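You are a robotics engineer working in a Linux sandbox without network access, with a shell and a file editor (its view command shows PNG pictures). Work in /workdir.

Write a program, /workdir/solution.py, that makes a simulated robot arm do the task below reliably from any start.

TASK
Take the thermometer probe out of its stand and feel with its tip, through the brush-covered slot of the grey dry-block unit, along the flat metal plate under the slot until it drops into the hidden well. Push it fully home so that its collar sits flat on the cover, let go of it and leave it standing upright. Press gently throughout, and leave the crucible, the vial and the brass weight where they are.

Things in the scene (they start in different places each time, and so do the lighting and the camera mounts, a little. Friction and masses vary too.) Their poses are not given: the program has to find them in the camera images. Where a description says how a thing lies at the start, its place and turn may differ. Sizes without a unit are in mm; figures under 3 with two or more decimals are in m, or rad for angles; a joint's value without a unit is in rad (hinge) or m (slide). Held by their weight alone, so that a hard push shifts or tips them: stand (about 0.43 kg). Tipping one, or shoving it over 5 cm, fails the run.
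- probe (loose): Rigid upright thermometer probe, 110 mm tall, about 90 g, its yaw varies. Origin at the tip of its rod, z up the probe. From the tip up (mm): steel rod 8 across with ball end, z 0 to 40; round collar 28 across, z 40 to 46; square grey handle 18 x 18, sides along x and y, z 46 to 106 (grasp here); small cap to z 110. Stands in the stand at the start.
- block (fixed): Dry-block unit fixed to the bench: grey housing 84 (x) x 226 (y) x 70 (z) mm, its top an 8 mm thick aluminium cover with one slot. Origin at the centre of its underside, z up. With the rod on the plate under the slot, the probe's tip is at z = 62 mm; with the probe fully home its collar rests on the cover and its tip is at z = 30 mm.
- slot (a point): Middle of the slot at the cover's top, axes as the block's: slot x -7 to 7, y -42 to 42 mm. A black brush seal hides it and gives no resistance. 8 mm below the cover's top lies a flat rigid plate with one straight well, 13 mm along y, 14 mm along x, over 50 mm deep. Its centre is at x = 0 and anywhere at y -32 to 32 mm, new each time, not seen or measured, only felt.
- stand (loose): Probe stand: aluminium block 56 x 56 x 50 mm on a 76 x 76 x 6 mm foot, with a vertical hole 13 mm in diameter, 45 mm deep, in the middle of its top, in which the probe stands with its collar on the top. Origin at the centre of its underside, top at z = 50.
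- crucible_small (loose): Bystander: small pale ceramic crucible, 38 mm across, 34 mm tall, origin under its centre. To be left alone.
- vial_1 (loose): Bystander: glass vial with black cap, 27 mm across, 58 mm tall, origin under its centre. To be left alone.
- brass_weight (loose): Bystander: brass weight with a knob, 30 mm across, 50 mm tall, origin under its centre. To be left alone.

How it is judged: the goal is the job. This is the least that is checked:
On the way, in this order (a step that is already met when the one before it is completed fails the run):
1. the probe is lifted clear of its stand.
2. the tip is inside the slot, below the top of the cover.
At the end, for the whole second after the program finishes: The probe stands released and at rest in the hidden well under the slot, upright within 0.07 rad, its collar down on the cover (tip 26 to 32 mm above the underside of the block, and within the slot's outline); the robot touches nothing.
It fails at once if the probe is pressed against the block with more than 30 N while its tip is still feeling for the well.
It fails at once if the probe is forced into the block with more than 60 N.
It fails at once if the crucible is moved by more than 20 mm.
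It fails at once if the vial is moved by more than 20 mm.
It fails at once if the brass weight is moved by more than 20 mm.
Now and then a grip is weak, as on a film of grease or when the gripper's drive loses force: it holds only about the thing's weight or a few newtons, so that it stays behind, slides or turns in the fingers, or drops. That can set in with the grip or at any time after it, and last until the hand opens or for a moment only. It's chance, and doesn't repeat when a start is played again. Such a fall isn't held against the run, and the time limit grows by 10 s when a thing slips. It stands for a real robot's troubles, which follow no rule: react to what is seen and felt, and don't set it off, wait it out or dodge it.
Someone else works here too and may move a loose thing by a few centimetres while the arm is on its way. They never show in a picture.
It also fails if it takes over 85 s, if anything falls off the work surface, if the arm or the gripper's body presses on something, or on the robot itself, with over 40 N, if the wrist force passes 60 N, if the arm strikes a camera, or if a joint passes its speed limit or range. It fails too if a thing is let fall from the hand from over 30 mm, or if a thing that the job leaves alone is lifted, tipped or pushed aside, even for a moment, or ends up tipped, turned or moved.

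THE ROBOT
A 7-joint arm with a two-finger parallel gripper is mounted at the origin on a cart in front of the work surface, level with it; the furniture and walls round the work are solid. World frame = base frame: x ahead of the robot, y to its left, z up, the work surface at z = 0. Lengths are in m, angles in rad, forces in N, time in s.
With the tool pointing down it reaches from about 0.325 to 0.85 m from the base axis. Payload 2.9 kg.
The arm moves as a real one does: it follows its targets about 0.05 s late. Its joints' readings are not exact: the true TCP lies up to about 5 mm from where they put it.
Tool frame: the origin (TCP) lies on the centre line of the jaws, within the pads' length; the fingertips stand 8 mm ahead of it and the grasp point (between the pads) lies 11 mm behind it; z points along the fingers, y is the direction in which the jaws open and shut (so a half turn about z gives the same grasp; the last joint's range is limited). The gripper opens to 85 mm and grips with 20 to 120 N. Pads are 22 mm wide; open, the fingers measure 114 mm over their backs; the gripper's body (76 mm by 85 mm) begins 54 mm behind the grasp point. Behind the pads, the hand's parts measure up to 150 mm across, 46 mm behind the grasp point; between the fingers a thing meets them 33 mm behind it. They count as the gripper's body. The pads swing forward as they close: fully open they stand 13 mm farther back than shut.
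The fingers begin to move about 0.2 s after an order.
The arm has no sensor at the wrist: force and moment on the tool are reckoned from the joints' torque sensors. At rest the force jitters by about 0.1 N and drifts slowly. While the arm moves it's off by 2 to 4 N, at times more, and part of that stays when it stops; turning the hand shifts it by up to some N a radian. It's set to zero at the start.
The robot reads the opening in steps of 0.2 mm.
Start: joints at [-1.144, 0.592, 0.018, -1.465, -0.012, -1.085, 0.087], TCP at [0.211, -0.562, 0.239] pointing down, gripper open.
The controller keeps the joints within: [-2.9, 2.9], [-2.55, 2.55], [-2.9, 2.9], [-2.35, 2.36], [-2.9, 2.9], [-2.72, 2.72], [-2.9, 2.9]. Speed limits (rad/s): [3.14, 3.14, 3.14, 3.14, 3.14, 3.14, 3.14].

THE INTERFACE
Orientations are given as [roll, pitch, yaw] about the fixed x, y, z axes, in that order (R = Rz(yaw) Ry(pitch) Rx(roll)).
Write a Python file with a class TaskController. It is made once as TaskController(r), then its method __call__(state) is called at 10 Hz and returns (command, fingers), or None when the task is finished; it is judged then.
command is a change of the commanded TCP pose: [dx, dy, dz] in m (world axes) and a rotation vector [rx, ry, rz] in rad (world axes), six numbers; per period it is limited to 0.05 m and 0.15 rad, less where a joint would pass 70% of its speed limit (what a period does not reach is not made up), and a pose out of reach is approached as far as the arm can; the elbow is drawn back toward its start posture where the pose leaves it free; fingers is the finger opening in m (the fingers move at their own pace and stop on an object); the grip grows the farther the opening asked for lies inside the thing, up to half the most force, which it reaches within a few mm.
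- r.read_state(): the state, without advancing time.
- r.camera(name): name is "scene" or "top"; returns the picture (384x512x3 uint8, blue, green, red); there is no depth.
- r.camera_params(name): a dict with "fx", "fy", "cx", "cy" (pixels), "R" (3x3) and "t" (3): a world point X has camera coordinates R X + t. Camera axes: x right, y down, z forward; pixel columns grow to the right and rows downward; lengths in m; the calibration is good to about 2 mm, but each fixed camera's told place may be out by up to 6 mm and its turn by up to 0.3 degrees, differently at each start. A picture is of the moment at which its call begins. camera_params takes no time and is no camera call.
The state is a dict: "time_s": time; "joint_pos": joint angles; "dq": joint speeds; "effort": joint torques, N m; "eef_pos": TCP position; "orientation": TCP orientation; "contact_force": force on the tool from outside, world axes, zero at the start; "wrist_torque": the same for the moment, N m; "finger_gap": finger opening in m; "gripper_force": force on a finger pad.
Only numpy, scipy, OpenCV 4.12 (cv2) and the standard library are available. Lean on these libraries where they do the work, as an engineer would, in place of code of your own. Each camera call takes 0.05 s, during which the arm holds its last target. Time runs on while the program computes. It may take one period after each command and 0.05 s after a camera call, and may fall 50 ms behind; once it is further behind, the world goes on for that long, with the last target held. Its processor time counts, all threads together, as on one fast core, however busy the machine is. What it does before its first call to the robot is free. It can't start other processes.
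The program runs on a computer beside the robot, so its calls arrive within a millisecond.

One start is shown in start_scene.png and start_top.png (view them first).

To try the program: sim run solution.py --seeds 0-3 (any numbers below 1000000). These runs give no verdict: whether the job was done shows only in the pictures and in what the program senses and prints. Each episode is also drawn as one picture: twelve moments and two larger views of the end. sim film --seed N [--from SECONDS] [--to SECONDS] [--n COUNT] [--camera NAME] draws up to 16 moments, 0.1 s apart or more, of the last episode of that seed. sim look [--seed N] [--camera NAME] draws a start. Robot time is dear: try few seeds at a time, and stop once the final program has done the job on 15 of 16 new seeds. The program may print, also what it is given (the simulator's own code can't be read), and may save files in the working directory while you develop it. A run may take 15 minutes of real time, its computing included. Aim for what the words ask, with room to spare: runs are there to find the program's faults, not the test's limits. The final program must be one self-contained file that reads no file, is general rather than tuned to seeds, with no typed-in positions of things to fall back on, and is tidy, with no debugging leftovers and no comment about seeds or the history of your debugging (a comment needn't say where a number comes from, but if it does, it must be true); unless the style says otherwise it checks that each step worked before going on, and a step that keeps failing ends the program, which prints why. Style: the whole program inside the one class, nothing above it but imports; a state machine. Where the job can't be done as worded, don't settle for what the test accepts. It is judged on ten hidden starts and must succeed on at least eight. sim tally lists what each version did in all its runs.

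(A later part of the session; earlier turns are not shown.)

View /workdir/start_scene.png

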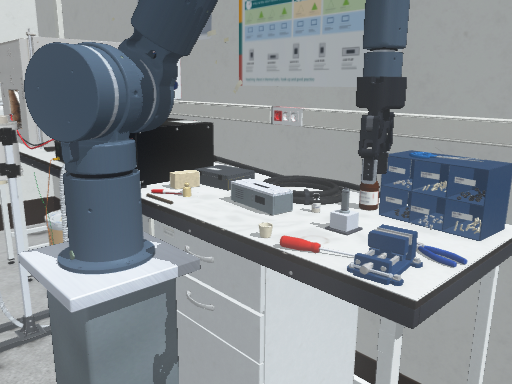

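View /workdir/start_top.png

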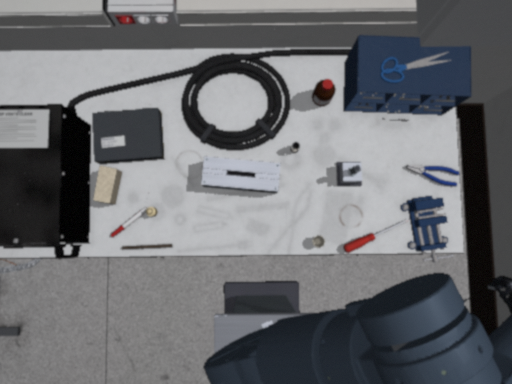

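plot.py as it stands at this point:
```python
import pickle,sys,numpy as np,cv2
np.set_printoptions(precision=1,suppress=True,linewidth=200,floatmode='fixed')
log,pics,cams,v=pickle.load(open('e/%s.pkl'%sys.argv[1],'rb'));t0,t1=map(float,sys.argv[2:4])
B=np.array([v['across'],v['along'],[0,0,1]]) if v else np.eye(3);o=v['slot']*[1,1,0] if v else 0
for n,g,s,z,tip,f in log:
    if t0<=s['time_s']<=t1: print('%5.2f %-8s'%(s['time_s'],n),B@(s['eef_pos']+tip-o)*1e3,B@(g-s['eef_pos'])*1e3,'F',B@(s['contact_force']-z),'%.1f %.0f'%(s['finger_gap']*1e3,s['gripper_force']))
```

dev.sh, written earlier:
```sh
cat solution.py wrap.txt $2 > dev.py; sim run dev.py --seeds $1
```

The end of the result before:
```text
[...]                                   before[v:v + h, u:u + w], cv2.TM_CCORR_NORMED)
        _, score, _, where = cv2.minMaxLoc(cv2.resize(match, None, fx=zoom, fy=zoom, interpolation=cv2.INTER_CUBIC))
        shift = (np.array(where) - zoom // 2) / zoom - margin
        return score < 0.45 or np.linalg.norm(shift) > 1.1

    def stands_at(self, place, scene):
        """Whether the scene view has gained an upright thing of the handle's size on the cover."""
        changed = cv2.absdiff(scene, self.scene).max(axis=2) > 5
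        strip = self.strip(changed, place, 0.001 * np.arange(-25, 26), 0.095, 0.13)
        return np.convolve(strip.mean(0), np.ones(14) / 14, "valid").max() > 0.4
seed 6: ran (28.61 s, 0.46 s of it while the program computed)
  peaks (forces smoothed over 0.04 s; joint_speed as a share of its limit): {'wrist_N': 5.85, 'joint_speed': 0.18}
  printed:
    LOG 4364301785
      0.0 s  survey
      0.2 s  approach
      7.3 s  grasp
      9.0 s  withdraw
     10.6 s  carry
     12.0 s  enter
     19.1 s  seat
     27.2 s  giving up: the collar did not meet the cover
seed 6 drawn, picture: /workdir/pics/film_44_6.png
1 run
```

```bash
cd /workdir; python3 plot.py 4364301785 17 28 | awk 'NR%3==0'; python3 - <<'E'
import pickle,cv2,numpy as np
log,pics,cams,v=pickle.load(open('e/4364301785.pkl','rb'))
im=[p[3] for p in pics if p[0]=='scene'][-1]
cv2.imwrite('pics/S.png',cv2.resize(im[130:230,210:310],None,fx=8,fy=8,interpolation=cv2.INTER_CUBIC))
E
```

View /workdir/pics/S.png

```text
17.21 enter    [ -1.2 -28.6  66.7] [ 1.2  0.6 -0.7] F [ 0.2  1.6 -1.7] 17.2 58
17.51 enter    [ -1.0 -28.5  64.4] [ 1.0  0.5 -0.8] F [ 0.3  1.6 -0.0] 18.0 0
17.81 enter    [ -1.1 -28.5  62.0] [ 1.1  0.6 -0.8] F [-0.2  1.1 -1.1] 18.0 0
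18.11 enter    [ -1.1 -28.5  59.5] [ 1.1  0.5 -0.7] F [-0.8  1.4 -1.5] 18.0 0
18.41 enter    [ -1.1 -28.5  57.1] [ 1.1  0.5 -0.7] F [0.2 2.2 1.2] 18.0 0
18.71 enter    [ -1.2 -28.5  54.7] [ 1.2  0.5 -0.7] F [ 0.8  0.9 -0.5] 18.0 0
19.01 enter    [ -1.2 -28.5  52.3] [ 1.2  0.5 -0.7] F [-0.6  0.8 -0.1] 18.0 0
19.31 seat     [ -1.2 -28.5  50.0] [ 1.2  0.5 -0.8] F [1.6 2.6 1.0] 18.0 0
19.61 seat     [ -1.2 -28.5  47.6] [ 1.2  0.5 -0.8] F [ 0.9 -0.1 -0.4] 18.0 0
19.91 seat     [ -1.2 -28.5  45.2] [ 1.2  0.5 -0.8] F [0.7 2.4 1.2] 18.0 0
20.21 seat     [ -1.2 -28.5  42.8] [ 1.2  0.6 -0.8] F [0.2 2.1 1.0] 18.0 0
20.51 seat     [ -1.2 -28.5  40.5] [ 1.2  0.6 -0.9] F [-1.4  0.1  0.5] 18.0 0
20.81 seat     [ -1.2 -28.6  38.1] [ 1.2  0.6 -0.9] F [ 0.2  1.7 -0.8] 18.0 0
21.11 seat     [ -1.1 -29.4  35.7] [ 1.1  1.5 -0.9] F [ 0.6 -0.4 -0.6] 18.0 0
21.41 seat     [ -1.1 -28.6  33.5] [ 1.2  0.6 -0.5] F [0.4 0.3 1.3] 18.0 0
21.71 seat     [ -1.1 -28.6  32.1] [ 1.1  0.6 -0.6] F [0.5 1.0 0.8] 18.0 0
22.01 seat     [ -1.1 -28.6  30.6] [ 1.1  0.6 -0.6] F [ 0.7  1.9 -0.7] 18.0 0
22.31 seat     [ -1.2 -28.5  29.1] [ 1.1  0.6 -0.6] F [-1.4  2.1 -0.0] 18.0 0
22.61 seat     [ -1.1 -28.5  27.6] [ 1.1  0.6 -0.6] F [-1.5  1.6 -2.0] 18.0 0
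22.91 seat     [ -1.1 -28.5  26.1] [ 1.1  0.6 -0.6] F [-0.6  1.8  0.1] 18.0 0
23.21 seat     [ -1.1 -28.6  24.6] [ 1.1  0.7 -0.6] F [0.6 0.3 1.0] 18.0 0
23.51 seat     [ -1.2 -28.6  23.1] [ 1.1  0.7 -0.6] F [-1.3 -0.1 -0.0] 18.0 0
23.81 seat     [ -1.1 -28.6  21.6] [ 1.1  0.7 -0.6] F [-0.9  1.5 -0.0] 18.0 0
24.11 seat     [ -1.2 -28.6  20.1] [ 1.2  0.7 -0.6] F [ 0.7  0.3 -0.4] 18.0 0
24.41 seat     [ -1.3 -27.8  18.5] [ 1.3 -0.1 -0.5] F [ 0.5 -1.4 -0.1] 18.0 0
24.71 seat     [ -1.3 -27.9  17.0] [ 1.3 -0.0 -0.5] F [-0.5 -0.2  0.2] 18.0 0
25.01 seat     [ -1.1 -28.5  15.5] [ 1.1  0.6 -0.5] F [-0.4  0.9  0.5] 18.0 0
25.31 seat     [ -1.1 -28.6  14.1] [ 1.1  0.7 -0.6] F [-0.9  2.4  2.2] 18.0 0
25.61 seat     [ -1.1 -28.6  12.6] [ 1.1  0.7 -0.6] F [ 0.9  2.6 -0.4] 18.0 0
25.91 seat     [ -1.1 -28.6  11.1] [ 1.1  0.7 -0.6] F [ 0.4  1.0 -0.2] 18.0 0
26.21 seat     [ -1.1 -28.7   9.6] [ 1.1  0.8 -0.6] F [-0.1  1.5 -1.3] 18.0 0
26.51 seat     [ -1.1 -28.7   8.1] [ 1.1  0.8 -0.6] F [-0.1  0.8 -0.4] 18.0 0
26.81 seat     [ -1.1 -28.7   6.7] [ 1.1  0.8 -0.7] F [0.9 1.1 0.4] 18.0 0
27.11 seat     [ -1.1 -28.8   5.2] [ 1.1  0.9 -0.7] F [-0.5 -0.2  0.1] 18.0 0
```

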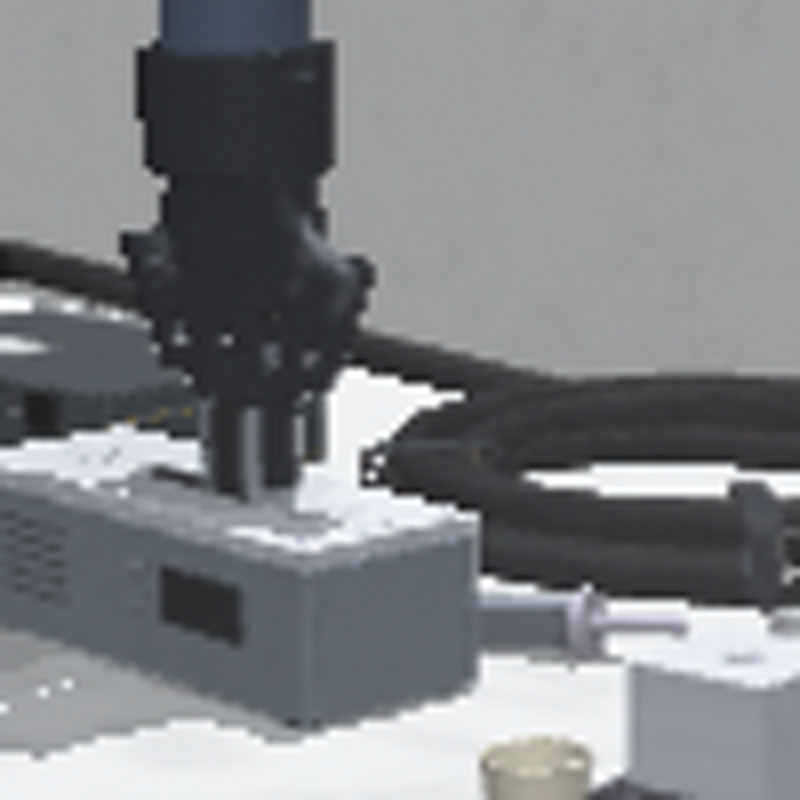

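```bash
cd /workdir; sed -i 's/0.01805/0.01794/' weak.txt; bash dev.sh 6-6 weak.txt | tee o.txt; python3 plot.py $(grep LOG o.txt | awk '{print $2}') 17 45 | awk 'NR%4==0'
```

```text
seed 6: ran (44.97 s, 0.47 s of it while the program computed)
  peaks (forces smoothed over 0.04 s; joint_speed as a share of its limit): {'wrist_N': 10.27, 'joint_speed': 0.18}
  printed:
    LOG 4410175255
      0.0 s  survey
      0.2 s  approach
      7.3 s  grasp
      9.0 s  withdraw
     10.6 s  carry
     12.0 s  enter
     18.3 s  feel
     18.3 s  the grip is too weak to drag the tip
     18.3 s  hop
     26.8 s  seat
     27.1 s  the probe stopped short of home
     27.1 s  feel
     27.1 s  the grip is too weak to drag the tip
     27.1 s  hop
     33.9 s  seat
     34.2 s  the probe stopped short of home
     34.2 s  feel
     34.2 s  the grip is too weak to drag the tip
     34.2 s  hop
     37.8 s  seat
     41.6 s  home, 32 mm below the plate
     41.6 s  release
     43.5 s  done
seed 6 drawn, picture: /workdir/pics/film_45_6.png
1 run
17.32 enter    [ -1.1 -28.5  65.9] [ 1.1  0.6 -0.7] F [-1.4  2.3 -2.2] 17.2 58
17.72 enter    [ -1.2 -28.4  62.7] [ 1.2  0.5 -0.7] F [-0.8  1.4 -2.1] 18.0 4
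18.12 enter    [ -0.2 -28.4  60.6] [ 0.2  0.4 -1.0] F [-1.1  1.5  7.0] 18.0 5
18.52 hop      [ -0.2 -28.7  60.6] [0.2 0.8 2.0] F [-0.8  2.5  6.2] 18.0 4
18.92 hop      [ -1.2 -25.5  60.6] [1.2 1.1 0.4] F [-0.6  0.5  3.9] 18.0 4
19.32 hop      [ -1.3 -25.4  60.3] [ 1.3  1.1 -2.6] F [1.3 1.2 8.4] 18.0 5
19.72 hop      [ -1.7 -25.4  59.5] [1.7 1.1 0.7] F [0.6 0.6 8.3] 18.0 5
20.12 hop      [ -3.6 -21.8  59.4] [3.6 1.4 3.1] F [0.3 0.7 4.8] 18.0 4
20.52 hop      [ -3.8 -19.3  59.5] [3.8 2.9 3.0] F [-1.1 -0.8  0.8] 18.0 4
20.92 hop      [ -2.1 -17.0  60.7] [ 2.1  0.6 -1.4] F [-0.6  1.1 -2.8] 18.0 3
21.32 hop      [ -2.8 -17.4  58.2] [ 2.8  1.0 -1.3] F [0.4 2.1 8.2] 18.0 5
21.72 hop      [ -2.7 -17.4  58.3] [2.7 1.0 2.8] F [-1.7  1.1  5.3] 18.0 4
22.12 hop      [ -1.3 -13.1  60.8] [1.3 0.8 0.9] F [-1.1  2.2 -1.0] 18.0 3
22.52 hop      [ -1.3 -13.3  61.2] [ 1.3  1.0 -2.7] F [-1.8  0.9 -2.5] 18.0 3
22.92 hop      [  2.3 -12.2  60.2] [-2.3 -0.1 -4.8] F [-0.8  0.5  0.3] 18.0 3
23.32 hop      [  1.1 -13.0  56.8] [-1.1  0.6 -2.2] F [-0.3  0.7  6.6] 18.0 4
23.72 hop      [ -1.8 -13.6  57.1] [1.8 3.3 5.5] F [-1.4  0.7 -1.6] 18.0 3
24.12 hop      [-2.2 -9.4 60.3] [ 2.2  1.0 -0.1] F [ 0.3  0.0 -1.4] 18.0 3
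24.52 hop      [-2.3 -8.6 60.1] [ 2.3  0.2 -3.1] F [ 0.3 -0.9 -2.1] 18.0 3
24.92 hop      [ 0.8 -7.0 56.4] [-0.8 -1.3 -2.7] F [-0.4  2.3  7.7] 18.0 4
25.32 hop      [ 0.8 -7.0 55.5] [-0.8 -1.3  0.5] F [-1.2  2.4  7.9] 18.0 4
25.72 hop      [-1.3 -7.0 59.5] [1.3 2.6 3.1] F [-0.8  0.7 -1.7] 18.0 3
26.12 hop      [-1.0 -4.4 60.9] [ 1.0  0.1 -1.5] F [-1.2  0.7 -2.1] 18.0 3
26.52 hop      [ 1.4 -3.7 61.0] [-1.4 -0.7 -4.8] F [-0.8  0.5 -1.5] 18.0 3
26.92 seat     [ 0.4 -4.6 55.2] [-0.4  0.2 -1.4] F [-1.7  2.3  8.4] 18.0 4
27.32 hop      [ 0.4 -4.6 55.2] [-0.4  0.2  2.0] F [-0.9  1.3  7.2] 18.0 4
27.72 hop      [-0.5 -1.8 55.1] [0.5 1.2 2.1] F [-0.7  1.4  5.8] 18.0 4
28.12 hop      [-1.5  1.5 55.1] [1.5 1.9 2.0] F [-0.7 -1.2  6.0] 18.0 4
28.52 hop      [-2.2  3.5 55.1] [2.2 3.9 2.1] F [ 0.6 -0.8  3.4] 18.0 4
28.92 hop      [-2.9  4.7 54.1] [2.9 2.7 0.7] F [-1.6  1.3  7.1] 18.0 5
29.32 hop      [-2.8  4.7 54.1] [2.8 2.7 3.0] F [-1.4  0.9  6.5] 18.0 5
29.72 hop      [-1.5  9.2 55.8] [ 1.5  2.2 -0.2] F [ 0.1 -0.9 -1.5] 18.0 3
30.12 hop      [-1.4 10.9 53.9] [ 1.4  0.6 -1.5] F [-0.6  3.3  7.8] 18.0 4
30.52 hop      [-1.7 10.9 53.3] [1.7 0.6 1.5] F [-0.2  1.7  6.8] 18.0 4
30.92 hop      [-2.1 14.3 54.4] [2.1 1.1 1.9] F [-1.1  1.9 -0.3] 18.0 3
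31.32 hop      [-2.4 15.0 54.2] [ 2.4  0.4 -1.0] F [-1.6  1.2 -0.9] 18.0 3
31.72 hop      [ 1.7 16.4 54.1] [-1.7 -1.0 -4.2] F [-2.5  0.9 -2.9] 18.0 3
32.12 hop      [ 1.0 16.2 50.8] [-1.1 -0.6 -3.3] F [-2.2  1.1  9.5] 18.0 4
32.52 hop      [ 0.9 16.2 50.8] [-1.1 -0.5  3.9] F [-1.9  1.3  8.6] 18.0 4
32.92 hop      [-2.8 18.4 55.1] [2.7 1.1 1.3] F [-0.5  1.5 -2.7] 18.0 3
33.32 hop      [-2.4 18.7 55.3] [ 2.2  0.7 -2.1] F [-0.9  0.8 -2.6] 18.0 3
33.72 hop      [-0.1 19.5 53.4] [-0.1 -0.0 -3.4] F [-2.0  1.7  1.1] 18.0 3
34.12 seat     [ 0.8 19.4 50.1] [-1.0  0.0 -1.7] F [0.4 1.6 8.3] 18.0 4
34.52 hop      [ 0.8 19.5 50.1] [-1.0  1.9  2.0] F [ 1.1 -0.1  7.4] 18.0 4
34.92 hop      [-0.2 22.3 50.1] [-0.0  1.1  1.2] F [-2.5  2.1  5.0] 18.0 4
35.32 hop      [ 0.1 25.1 50.3] [-0.3  2.3  1.8] F [-1.8  1.2 -1.0] 18.0 3
35.72 hop      [-0.8 27.2 50.7] [ 0.6  0.2 -1.7] F [-0.2  0.5 -1.3] 18.0 3
36.12 hop      [-1.0 27.7 49.0] [ 0.8  0.1 -1.6] F [-0.8  5.0  8.7] 18.0 6
36.52 hop      [-1.5 27.8 49.3] [1.2 2.0 2.8] F [-0.1  2.7  2.1] 18.0 4
36.92 hop      [-2.9 30.2 49.4] [2.6 1.2 0.3] F [-0.8  1.4 -1.9] 18.0 3
37.32 hop      [-0.6 31.7 49.3] [ 0.3 -0.3 -2.7] F [ 0.3  0.2 -3.5] 18.0 3
37.72 hop      [ 1.1 33.2 46.2] [-1.4 -1.8 -2.9] F [-1.2 -0.8 -2.2] 18.0 3
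38.12 seat     [-1.3 31.7 41.1] [ 1.0 -0.3 -1.0] F [ 0.3  1.4 -1.4] 18.0 3
38.52 seat     [-1.4 31.3 37.8] [ 1.1  0.1 -0.9] F [-1.6  3.7 -0.4] 18.0 3
38.92 seat     [-1.5 31.2 34.5] [ 1.1  0.4 -0.7] F [-1.2  3.0 -0.6] 18.0 4
39.32 seat     [-1.6 31.1 31.3] [ 1.0  0.8 -0.8] F [-1.7  3.4 -1.1] 18.0 4
39.72 seat     [-1.6 31.1 28.1] [ 0.9  1.2 -0.8] F [-2.0  3.4 -0.6] 18.0 5
40.12 seat     [-1.8 31.2 24.9] [ 1.0  1.2 -0.7] F [ 0.1  2.7 -0.6] 18.0 3
40.52 seat     [-1.9 31.2 21.8] [ 1.0  1.2 -0.5] F [-1.1  2.6 -1.4] 18.0 3
40.92 seat     [-2.0 31.9 19.8] [ 1.2  0.6 -0.5] F [-1.8  1.8 -2.9] 18.0 3
41.32 seat     [-1.7 31.9 18.1] [ 0.9  0.6 -0.9] F [-1.3  0.3  5.6] 18.0 4
41.72 release  [-1.6 31.8 17.9] [ 0.8  0.6 -0.7] F [-1.9  0.1  5.4] 18.0 4
42.12 release  [-1.8 31.9 17.7] [ 0.9  0.6 -0.5] F [-1.9  1.3 -0.9] 59.6 0
42.52 release  [-2.6 32.3 17.8] [1.7 0.2 9.8] F [ 0.7  0.9 -2.3] 60.0 0
42.92 release  [-4.1 33.4 74.4] [ 3.3 -0.9  7.6] F [0.7 0.7 0.9] 60.0 0
43.32 release  [ -2.1  32.6 117.5] [ 1.3 -0.1 -0.2] F [ 0.5 -0.3 -0.0] 60.0 0
```

```bash
cd /workdir; cat > f.sh <<'E'
sim run solution.py --seeds $1 | tee -a final.log | grep -v -E 's  (survey|approach|grasp|withdraw|carry|enter|feel|seat|release)$|printed'
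E
bash f.sh 1000-1007
```

```text
seed 1000: ran (29.57 s, 0.38 s of it while the program computed)
  peaks (forces smoothed over 0.04 s; joint_speed as a share of its limit): {'wrist_N': 15.14, 'joint_speed': 0.19}
     26.3 s  home, 31 mm below the plate
     28.2 s  done
seed 1001: ran (27.25 s, 0.45 s of it while the program computed)
  peaks (forces smoothed over 0.04 s; joint_speed as a share of its limit): {'wrist_N': 10.78, 'joint_speed': 0.17}
     24.0 s  home, 31 mm below the plate
     25.9 s  done
seed 1002: ran (28.62 s, 0.42 s of it while the program computed)
  peaks (forces smoothed over 0.04 s; joint_speed as a share of its limit): {'wrist_N': 13.04, 'joint_speed': 0.23}
     25.4 s  home, 31 mm below the plate
     27.3 s  done
seed 1003: ran (31.37 s, 0.47 s of it while the program computed)
  peaks (forces smoothed over 0.04 s; joint_speed as a share of its limit): {'wrist_N': 11.35, 'joint_speed': 0.19}
     28.1 s  home, 31 mm below the plate
     30.0 s  done
seed 1004: ran (31.34 s, 0.44 s of it while the program computed)
  peaks (forces smoothed over 0.04 s; joint_speed as a share of its limit): {'wrist_N': 12.65, 'joint_speed': 0.16}
     28.1 s  home, 31 mm below the plate
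     30.0 s  done
seed 1005: ran (33.37 s, 0.47 s of it while the program computed)
  peaks (forces smoothed over 0.04 s; joint_speed as a share of its limit): {'wrist_N': 11.98, 'joint_speed': 0.23}
     30.1 s  home, 31 mm below the plate
     32.0 s  done
seed 1006: ran (36.41 s, 0.51 s of it while the program computed)
  peaks (forces smoothed over 0.04 s; joint_speed as a share of its limit): {'wrist_N': 14.31, 'joint_speed': 0.18}
     33.2 s  home, 31 mm below the plate
     35.1 s  done
seed 1007: ran (31.31 s, 0.41 s of it while the program computed)
  peaks (forces smoothed over 0.04 s; joint_speed as a share of its limit): {'wrist_N': 13.88, 'joint_speed': 0.21}
     28.1 s  home, 31 mm below the plate
     30.0 s  done
seed 1000 drawn, picture: /workdir/pics/film_53_1000.png
seed 1001 drawn, picture: /workdir/pics/film_53_1001.png
seed 1002 drawn, picture: /workdir/pics/film_53_1002.png
seed 1003 drawn, picture: /workdir/pics/film_53_1003.png
seed 1004 drawn, picture: /workdir/pics/film_53_1004.png
seed 1005 drawn, picture: /workdir/pics/film_53_1005.png
seed 1006 drawn, picture: /workdir/pics/film_53_1006.png
seed 1007 drawn, picture: /workdir/pics/film_53_1007.png
8 run
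```

```bash
cd /workdir; bash f.sh 1008-1015 | grep -v drawn; python3 - <<'E'
import cv2,glob,numpy as np
L=[]
for s in range(1000,1016):
    im=cv2.imread(glob.glob('pics/film_*_%d.png'%s)[0]);c=cv2.resize(im[830:975,790:1050],None,fx=1.8,fy=1.8,interpolation=cv2.INTER_CUBIC)
    L.append(cv2.convertScaleAbs(c,alpha=1.3))
cv2.imwrite('pics/S.png',np.vstack([np.hstack(L[i:i+4]) for i in range(0,16,4)]))
E
```

View /workdir/pics/S.png

```text
seed 1008: ran (35.64 s, 0.44 s of it while the program computed)
  peaks (forces smoothed over 0.04 s; joint_speed as a share of its limit): {'wrist_N': 15.7, 'joint_speed': 0.22}
     32.4 s  home, 31 mm below the plate
     34.3 s  done
seed 1009: ran (34.03 s, 0.53 s of it while the program computed)
  peaks (forces smoothed over 0.04 s; joint_speed as a share of its limit): {'wrist_N': 12.24, 'joint_speed': 0.19}
     30.8 s  home, 31 mm below the plate
     32.7 s  done
seed 1010: ran (35.3 s, 0.5 s of it while the program computed)
  peaks (forces smoothed over 0.04 s; joint_speed as a share of its limit): {'wrist_N': 15.87, 'joint_speed': 0.21}
     32.0 s  home, 31 mm below the plate
     34.0 s  done
seed 1011: ran (27.4 s, 0.5 s of it while the program computed)
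  peaks (forces smoothed over 0.04 s; joint_speed as a share of its limit): {'wrist_N': 12.15, 'joint_speed': 0.2}
      8.6 s  the grip is weak
     24.1 s  home, 32 mm below the plate
     26.1 s  done
seed 1012: ran (38.86 s, 0.46 s of it while the program computed)
  peaks (forces smoothed over 0.04 s; joint_speed as a share of its limit): {'wrist_N': 13.62, 'joint_speed': 0.2}
     18.2 s  the tip stopped above the plate
     18.2 s  gauge
     35.6 s  home, 31 mm below the plate
     37.5 s  done
seed 1013: ran (30.03 s, 0.43 s of it while the program computed)
  peaks (forces smoothed over 0.04 s; joint_speed as a share of its limit): {'wrist_N': 9.11, 'joint_speed': 0.15}
     26.8 s  home, 31 mm below the plate
     28.7 s  done
seed 1014: ran (31.02 s, 0.42 s of it while the program computed)
  peaks (forces smoothed over 0.04 s; joint_speed as a share of its limit): {'wrist_N': 14.76, 'joint_speed': 0.2}
     27.8 s  home, 31 mm below the plate
     29.7 s  done
seed 1015: ran (25.24 s, 0.44 s of it while the program computed)
  peaks (forces smoothed over 0.04 s; joint_speed as a share of its limit): {'wrist_N': 7.34, 'joint_speed': 0.18}
     22.0 s  home, 32 mm below the plate
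     23.9 s  done
8 run
```

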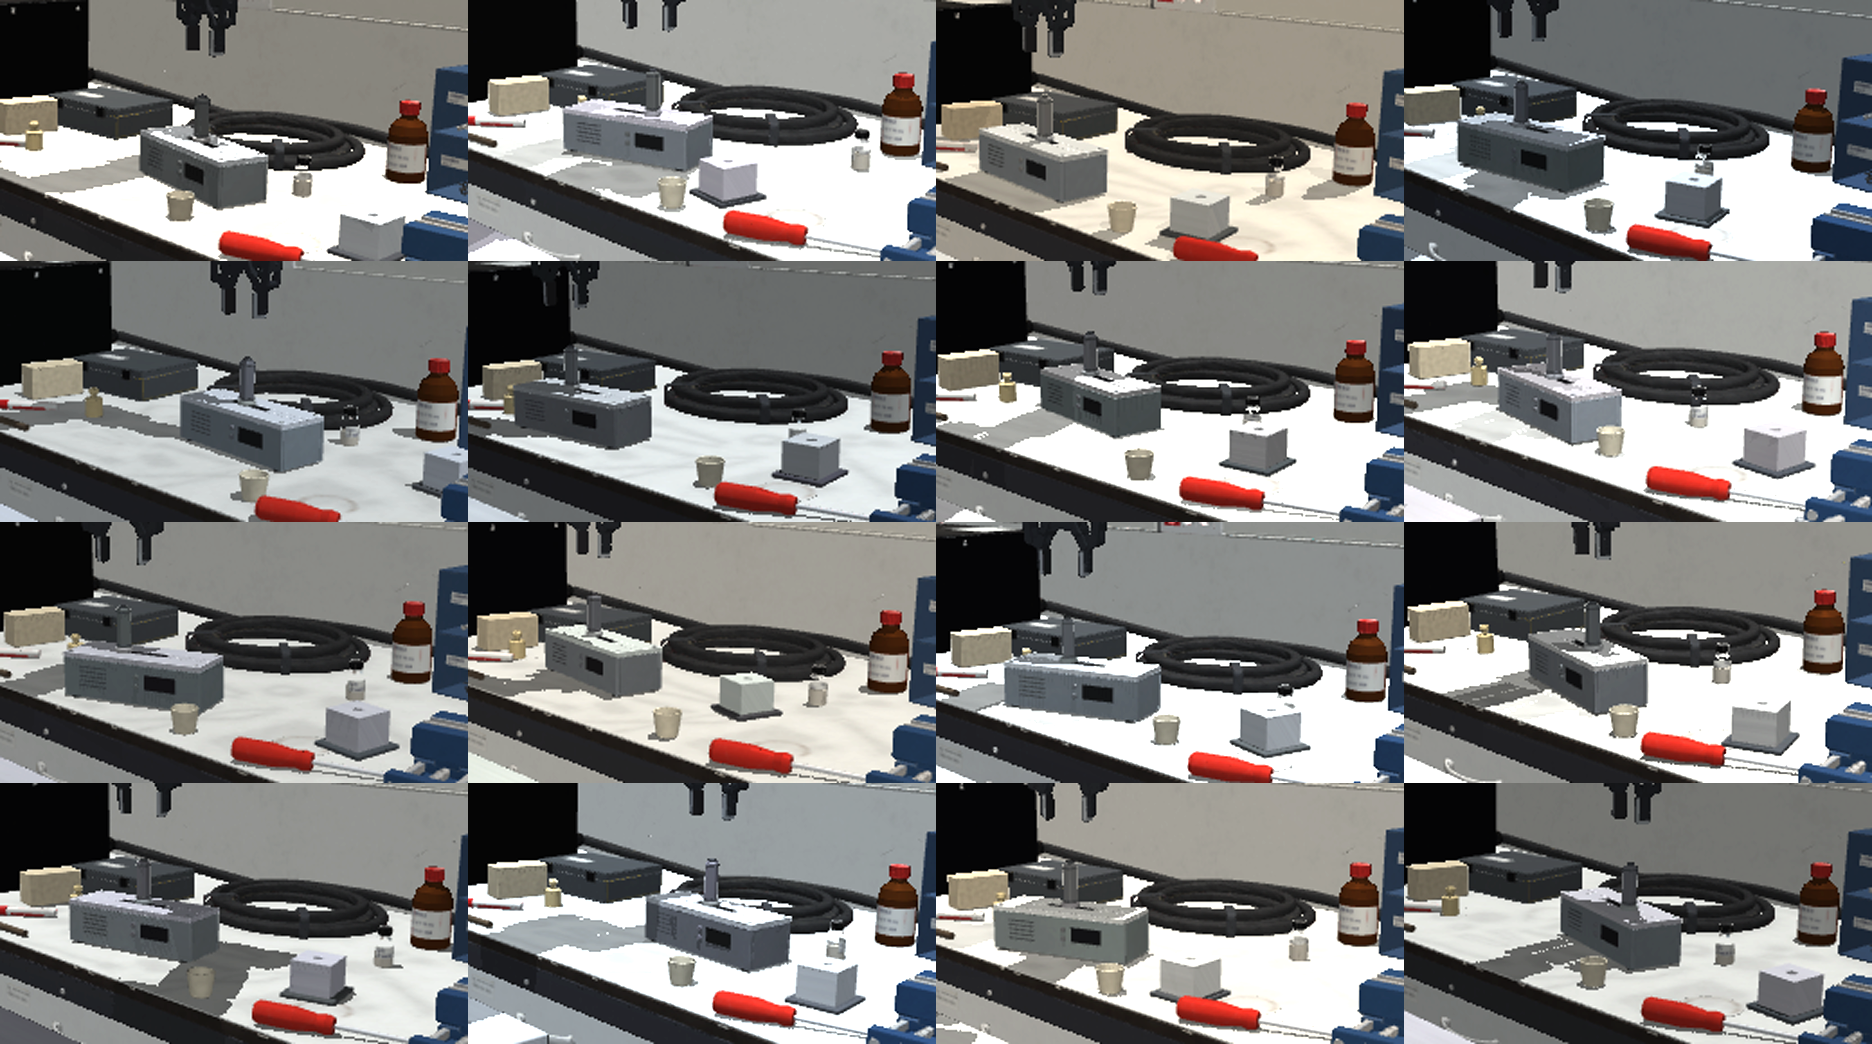

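```bash
cd /workdir; bash dev.sh 26-26 drop.txt | grep -v drawn; sim tally solution.py; grep -n -i -E 'dbg|seed|pickle|open\(' solution.py
```

```text
seed 26: ran (67.76 s, 0.96 s of it while the program computed)
  peaks (forces smoothed over 0.04 s; joint_speed as a share of its limit): {'wrist_N': 16.99, 'joint_speed': 0.51}
  printed:
    LOG 4644871001
      0.0 s  survey
      0.2 s  approach
      7.0 s  grasp
      8.7 s  withdraw
     10.3 s  carry
     11.7 s  enter
     11.8 s  the probe has slipped out of the hand
     11.8 s  survey
     15.1 s  retrieve
     30.9 s  upend
     40.6 s  gauge
     46.3 s  enter
     52.6 s  feel
     60.3 s  seat
     64.4 s  home, 31 mm below the plate
     64.4 s  release
     66.3 s  done
1 run
versions 1-5: 23 runs
version 6, dev.py: 5 runs, on seeds 20-24; peak wrist force 15 N, highest fall 84 mm, largest shift of a thing to be left alone 0 mm
version 7, dev.py: 4 runs, on seeds 22-25; peak wrist force 33 N, highest fall 678 mm, largest shift of a thing to be left alone 0 mm
version 8, dev.py: 4 runs, on seeds 22-23,26-27; peak wrist force 37 N, highest fall 126 mm, largest shift of a thing to be left alone 0 mm
version 9, dev.py: 1 runs, on seeds 6; peak wrist force 4 N, highest fall 53 mm, largest shift of a thing to be left alone 0 mm
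version 10, dev.py: 1 runs, on seeds 7; peak wrist force 15 N, highest fall 0 mm, largest shift of a thing to be left alone 0 mm
version 11, dev.py: 3 runs, on seeds 23,28-29; peak wrist force 12 N, highest fall 84 mm, largest shift of a thing to be left alone 0 mm
version 12, dev.py: 1 runs, on seeds 8; peak wrist force 20 N, highest fall 0 mm, largest shift of a thing to be left alone 0 mm
version 13, dev.py: 1 runs, on seeds 9; peak wrist force 18 N, highest fall 0 mm, largest shift of a thing to be left alone 0 mm
version 14, dev.py: 1 runs, on seeds 6; peak wrist force 6 N, highest fall 57 mm, largest shift of a thing to be left alone 0 mm
version 15, dev.py: 1 runs, on seeds 6; peak wrist force 10 N, highest fall 0 mm, largest shift of a thing to be left alone 0 mm
version 16, solution.py as it stands: 16 runs, on seeds 1000-1015; peak wrist force 16 N, highest fall 0 mm, largest shift of a thing to be left alone 0 mm
version 17, dev.py: 1 runs, on seeds 26; peak wrist force 17 N, highest fall 126 mm, largest shift of a thing to be left alone 0 mm
```

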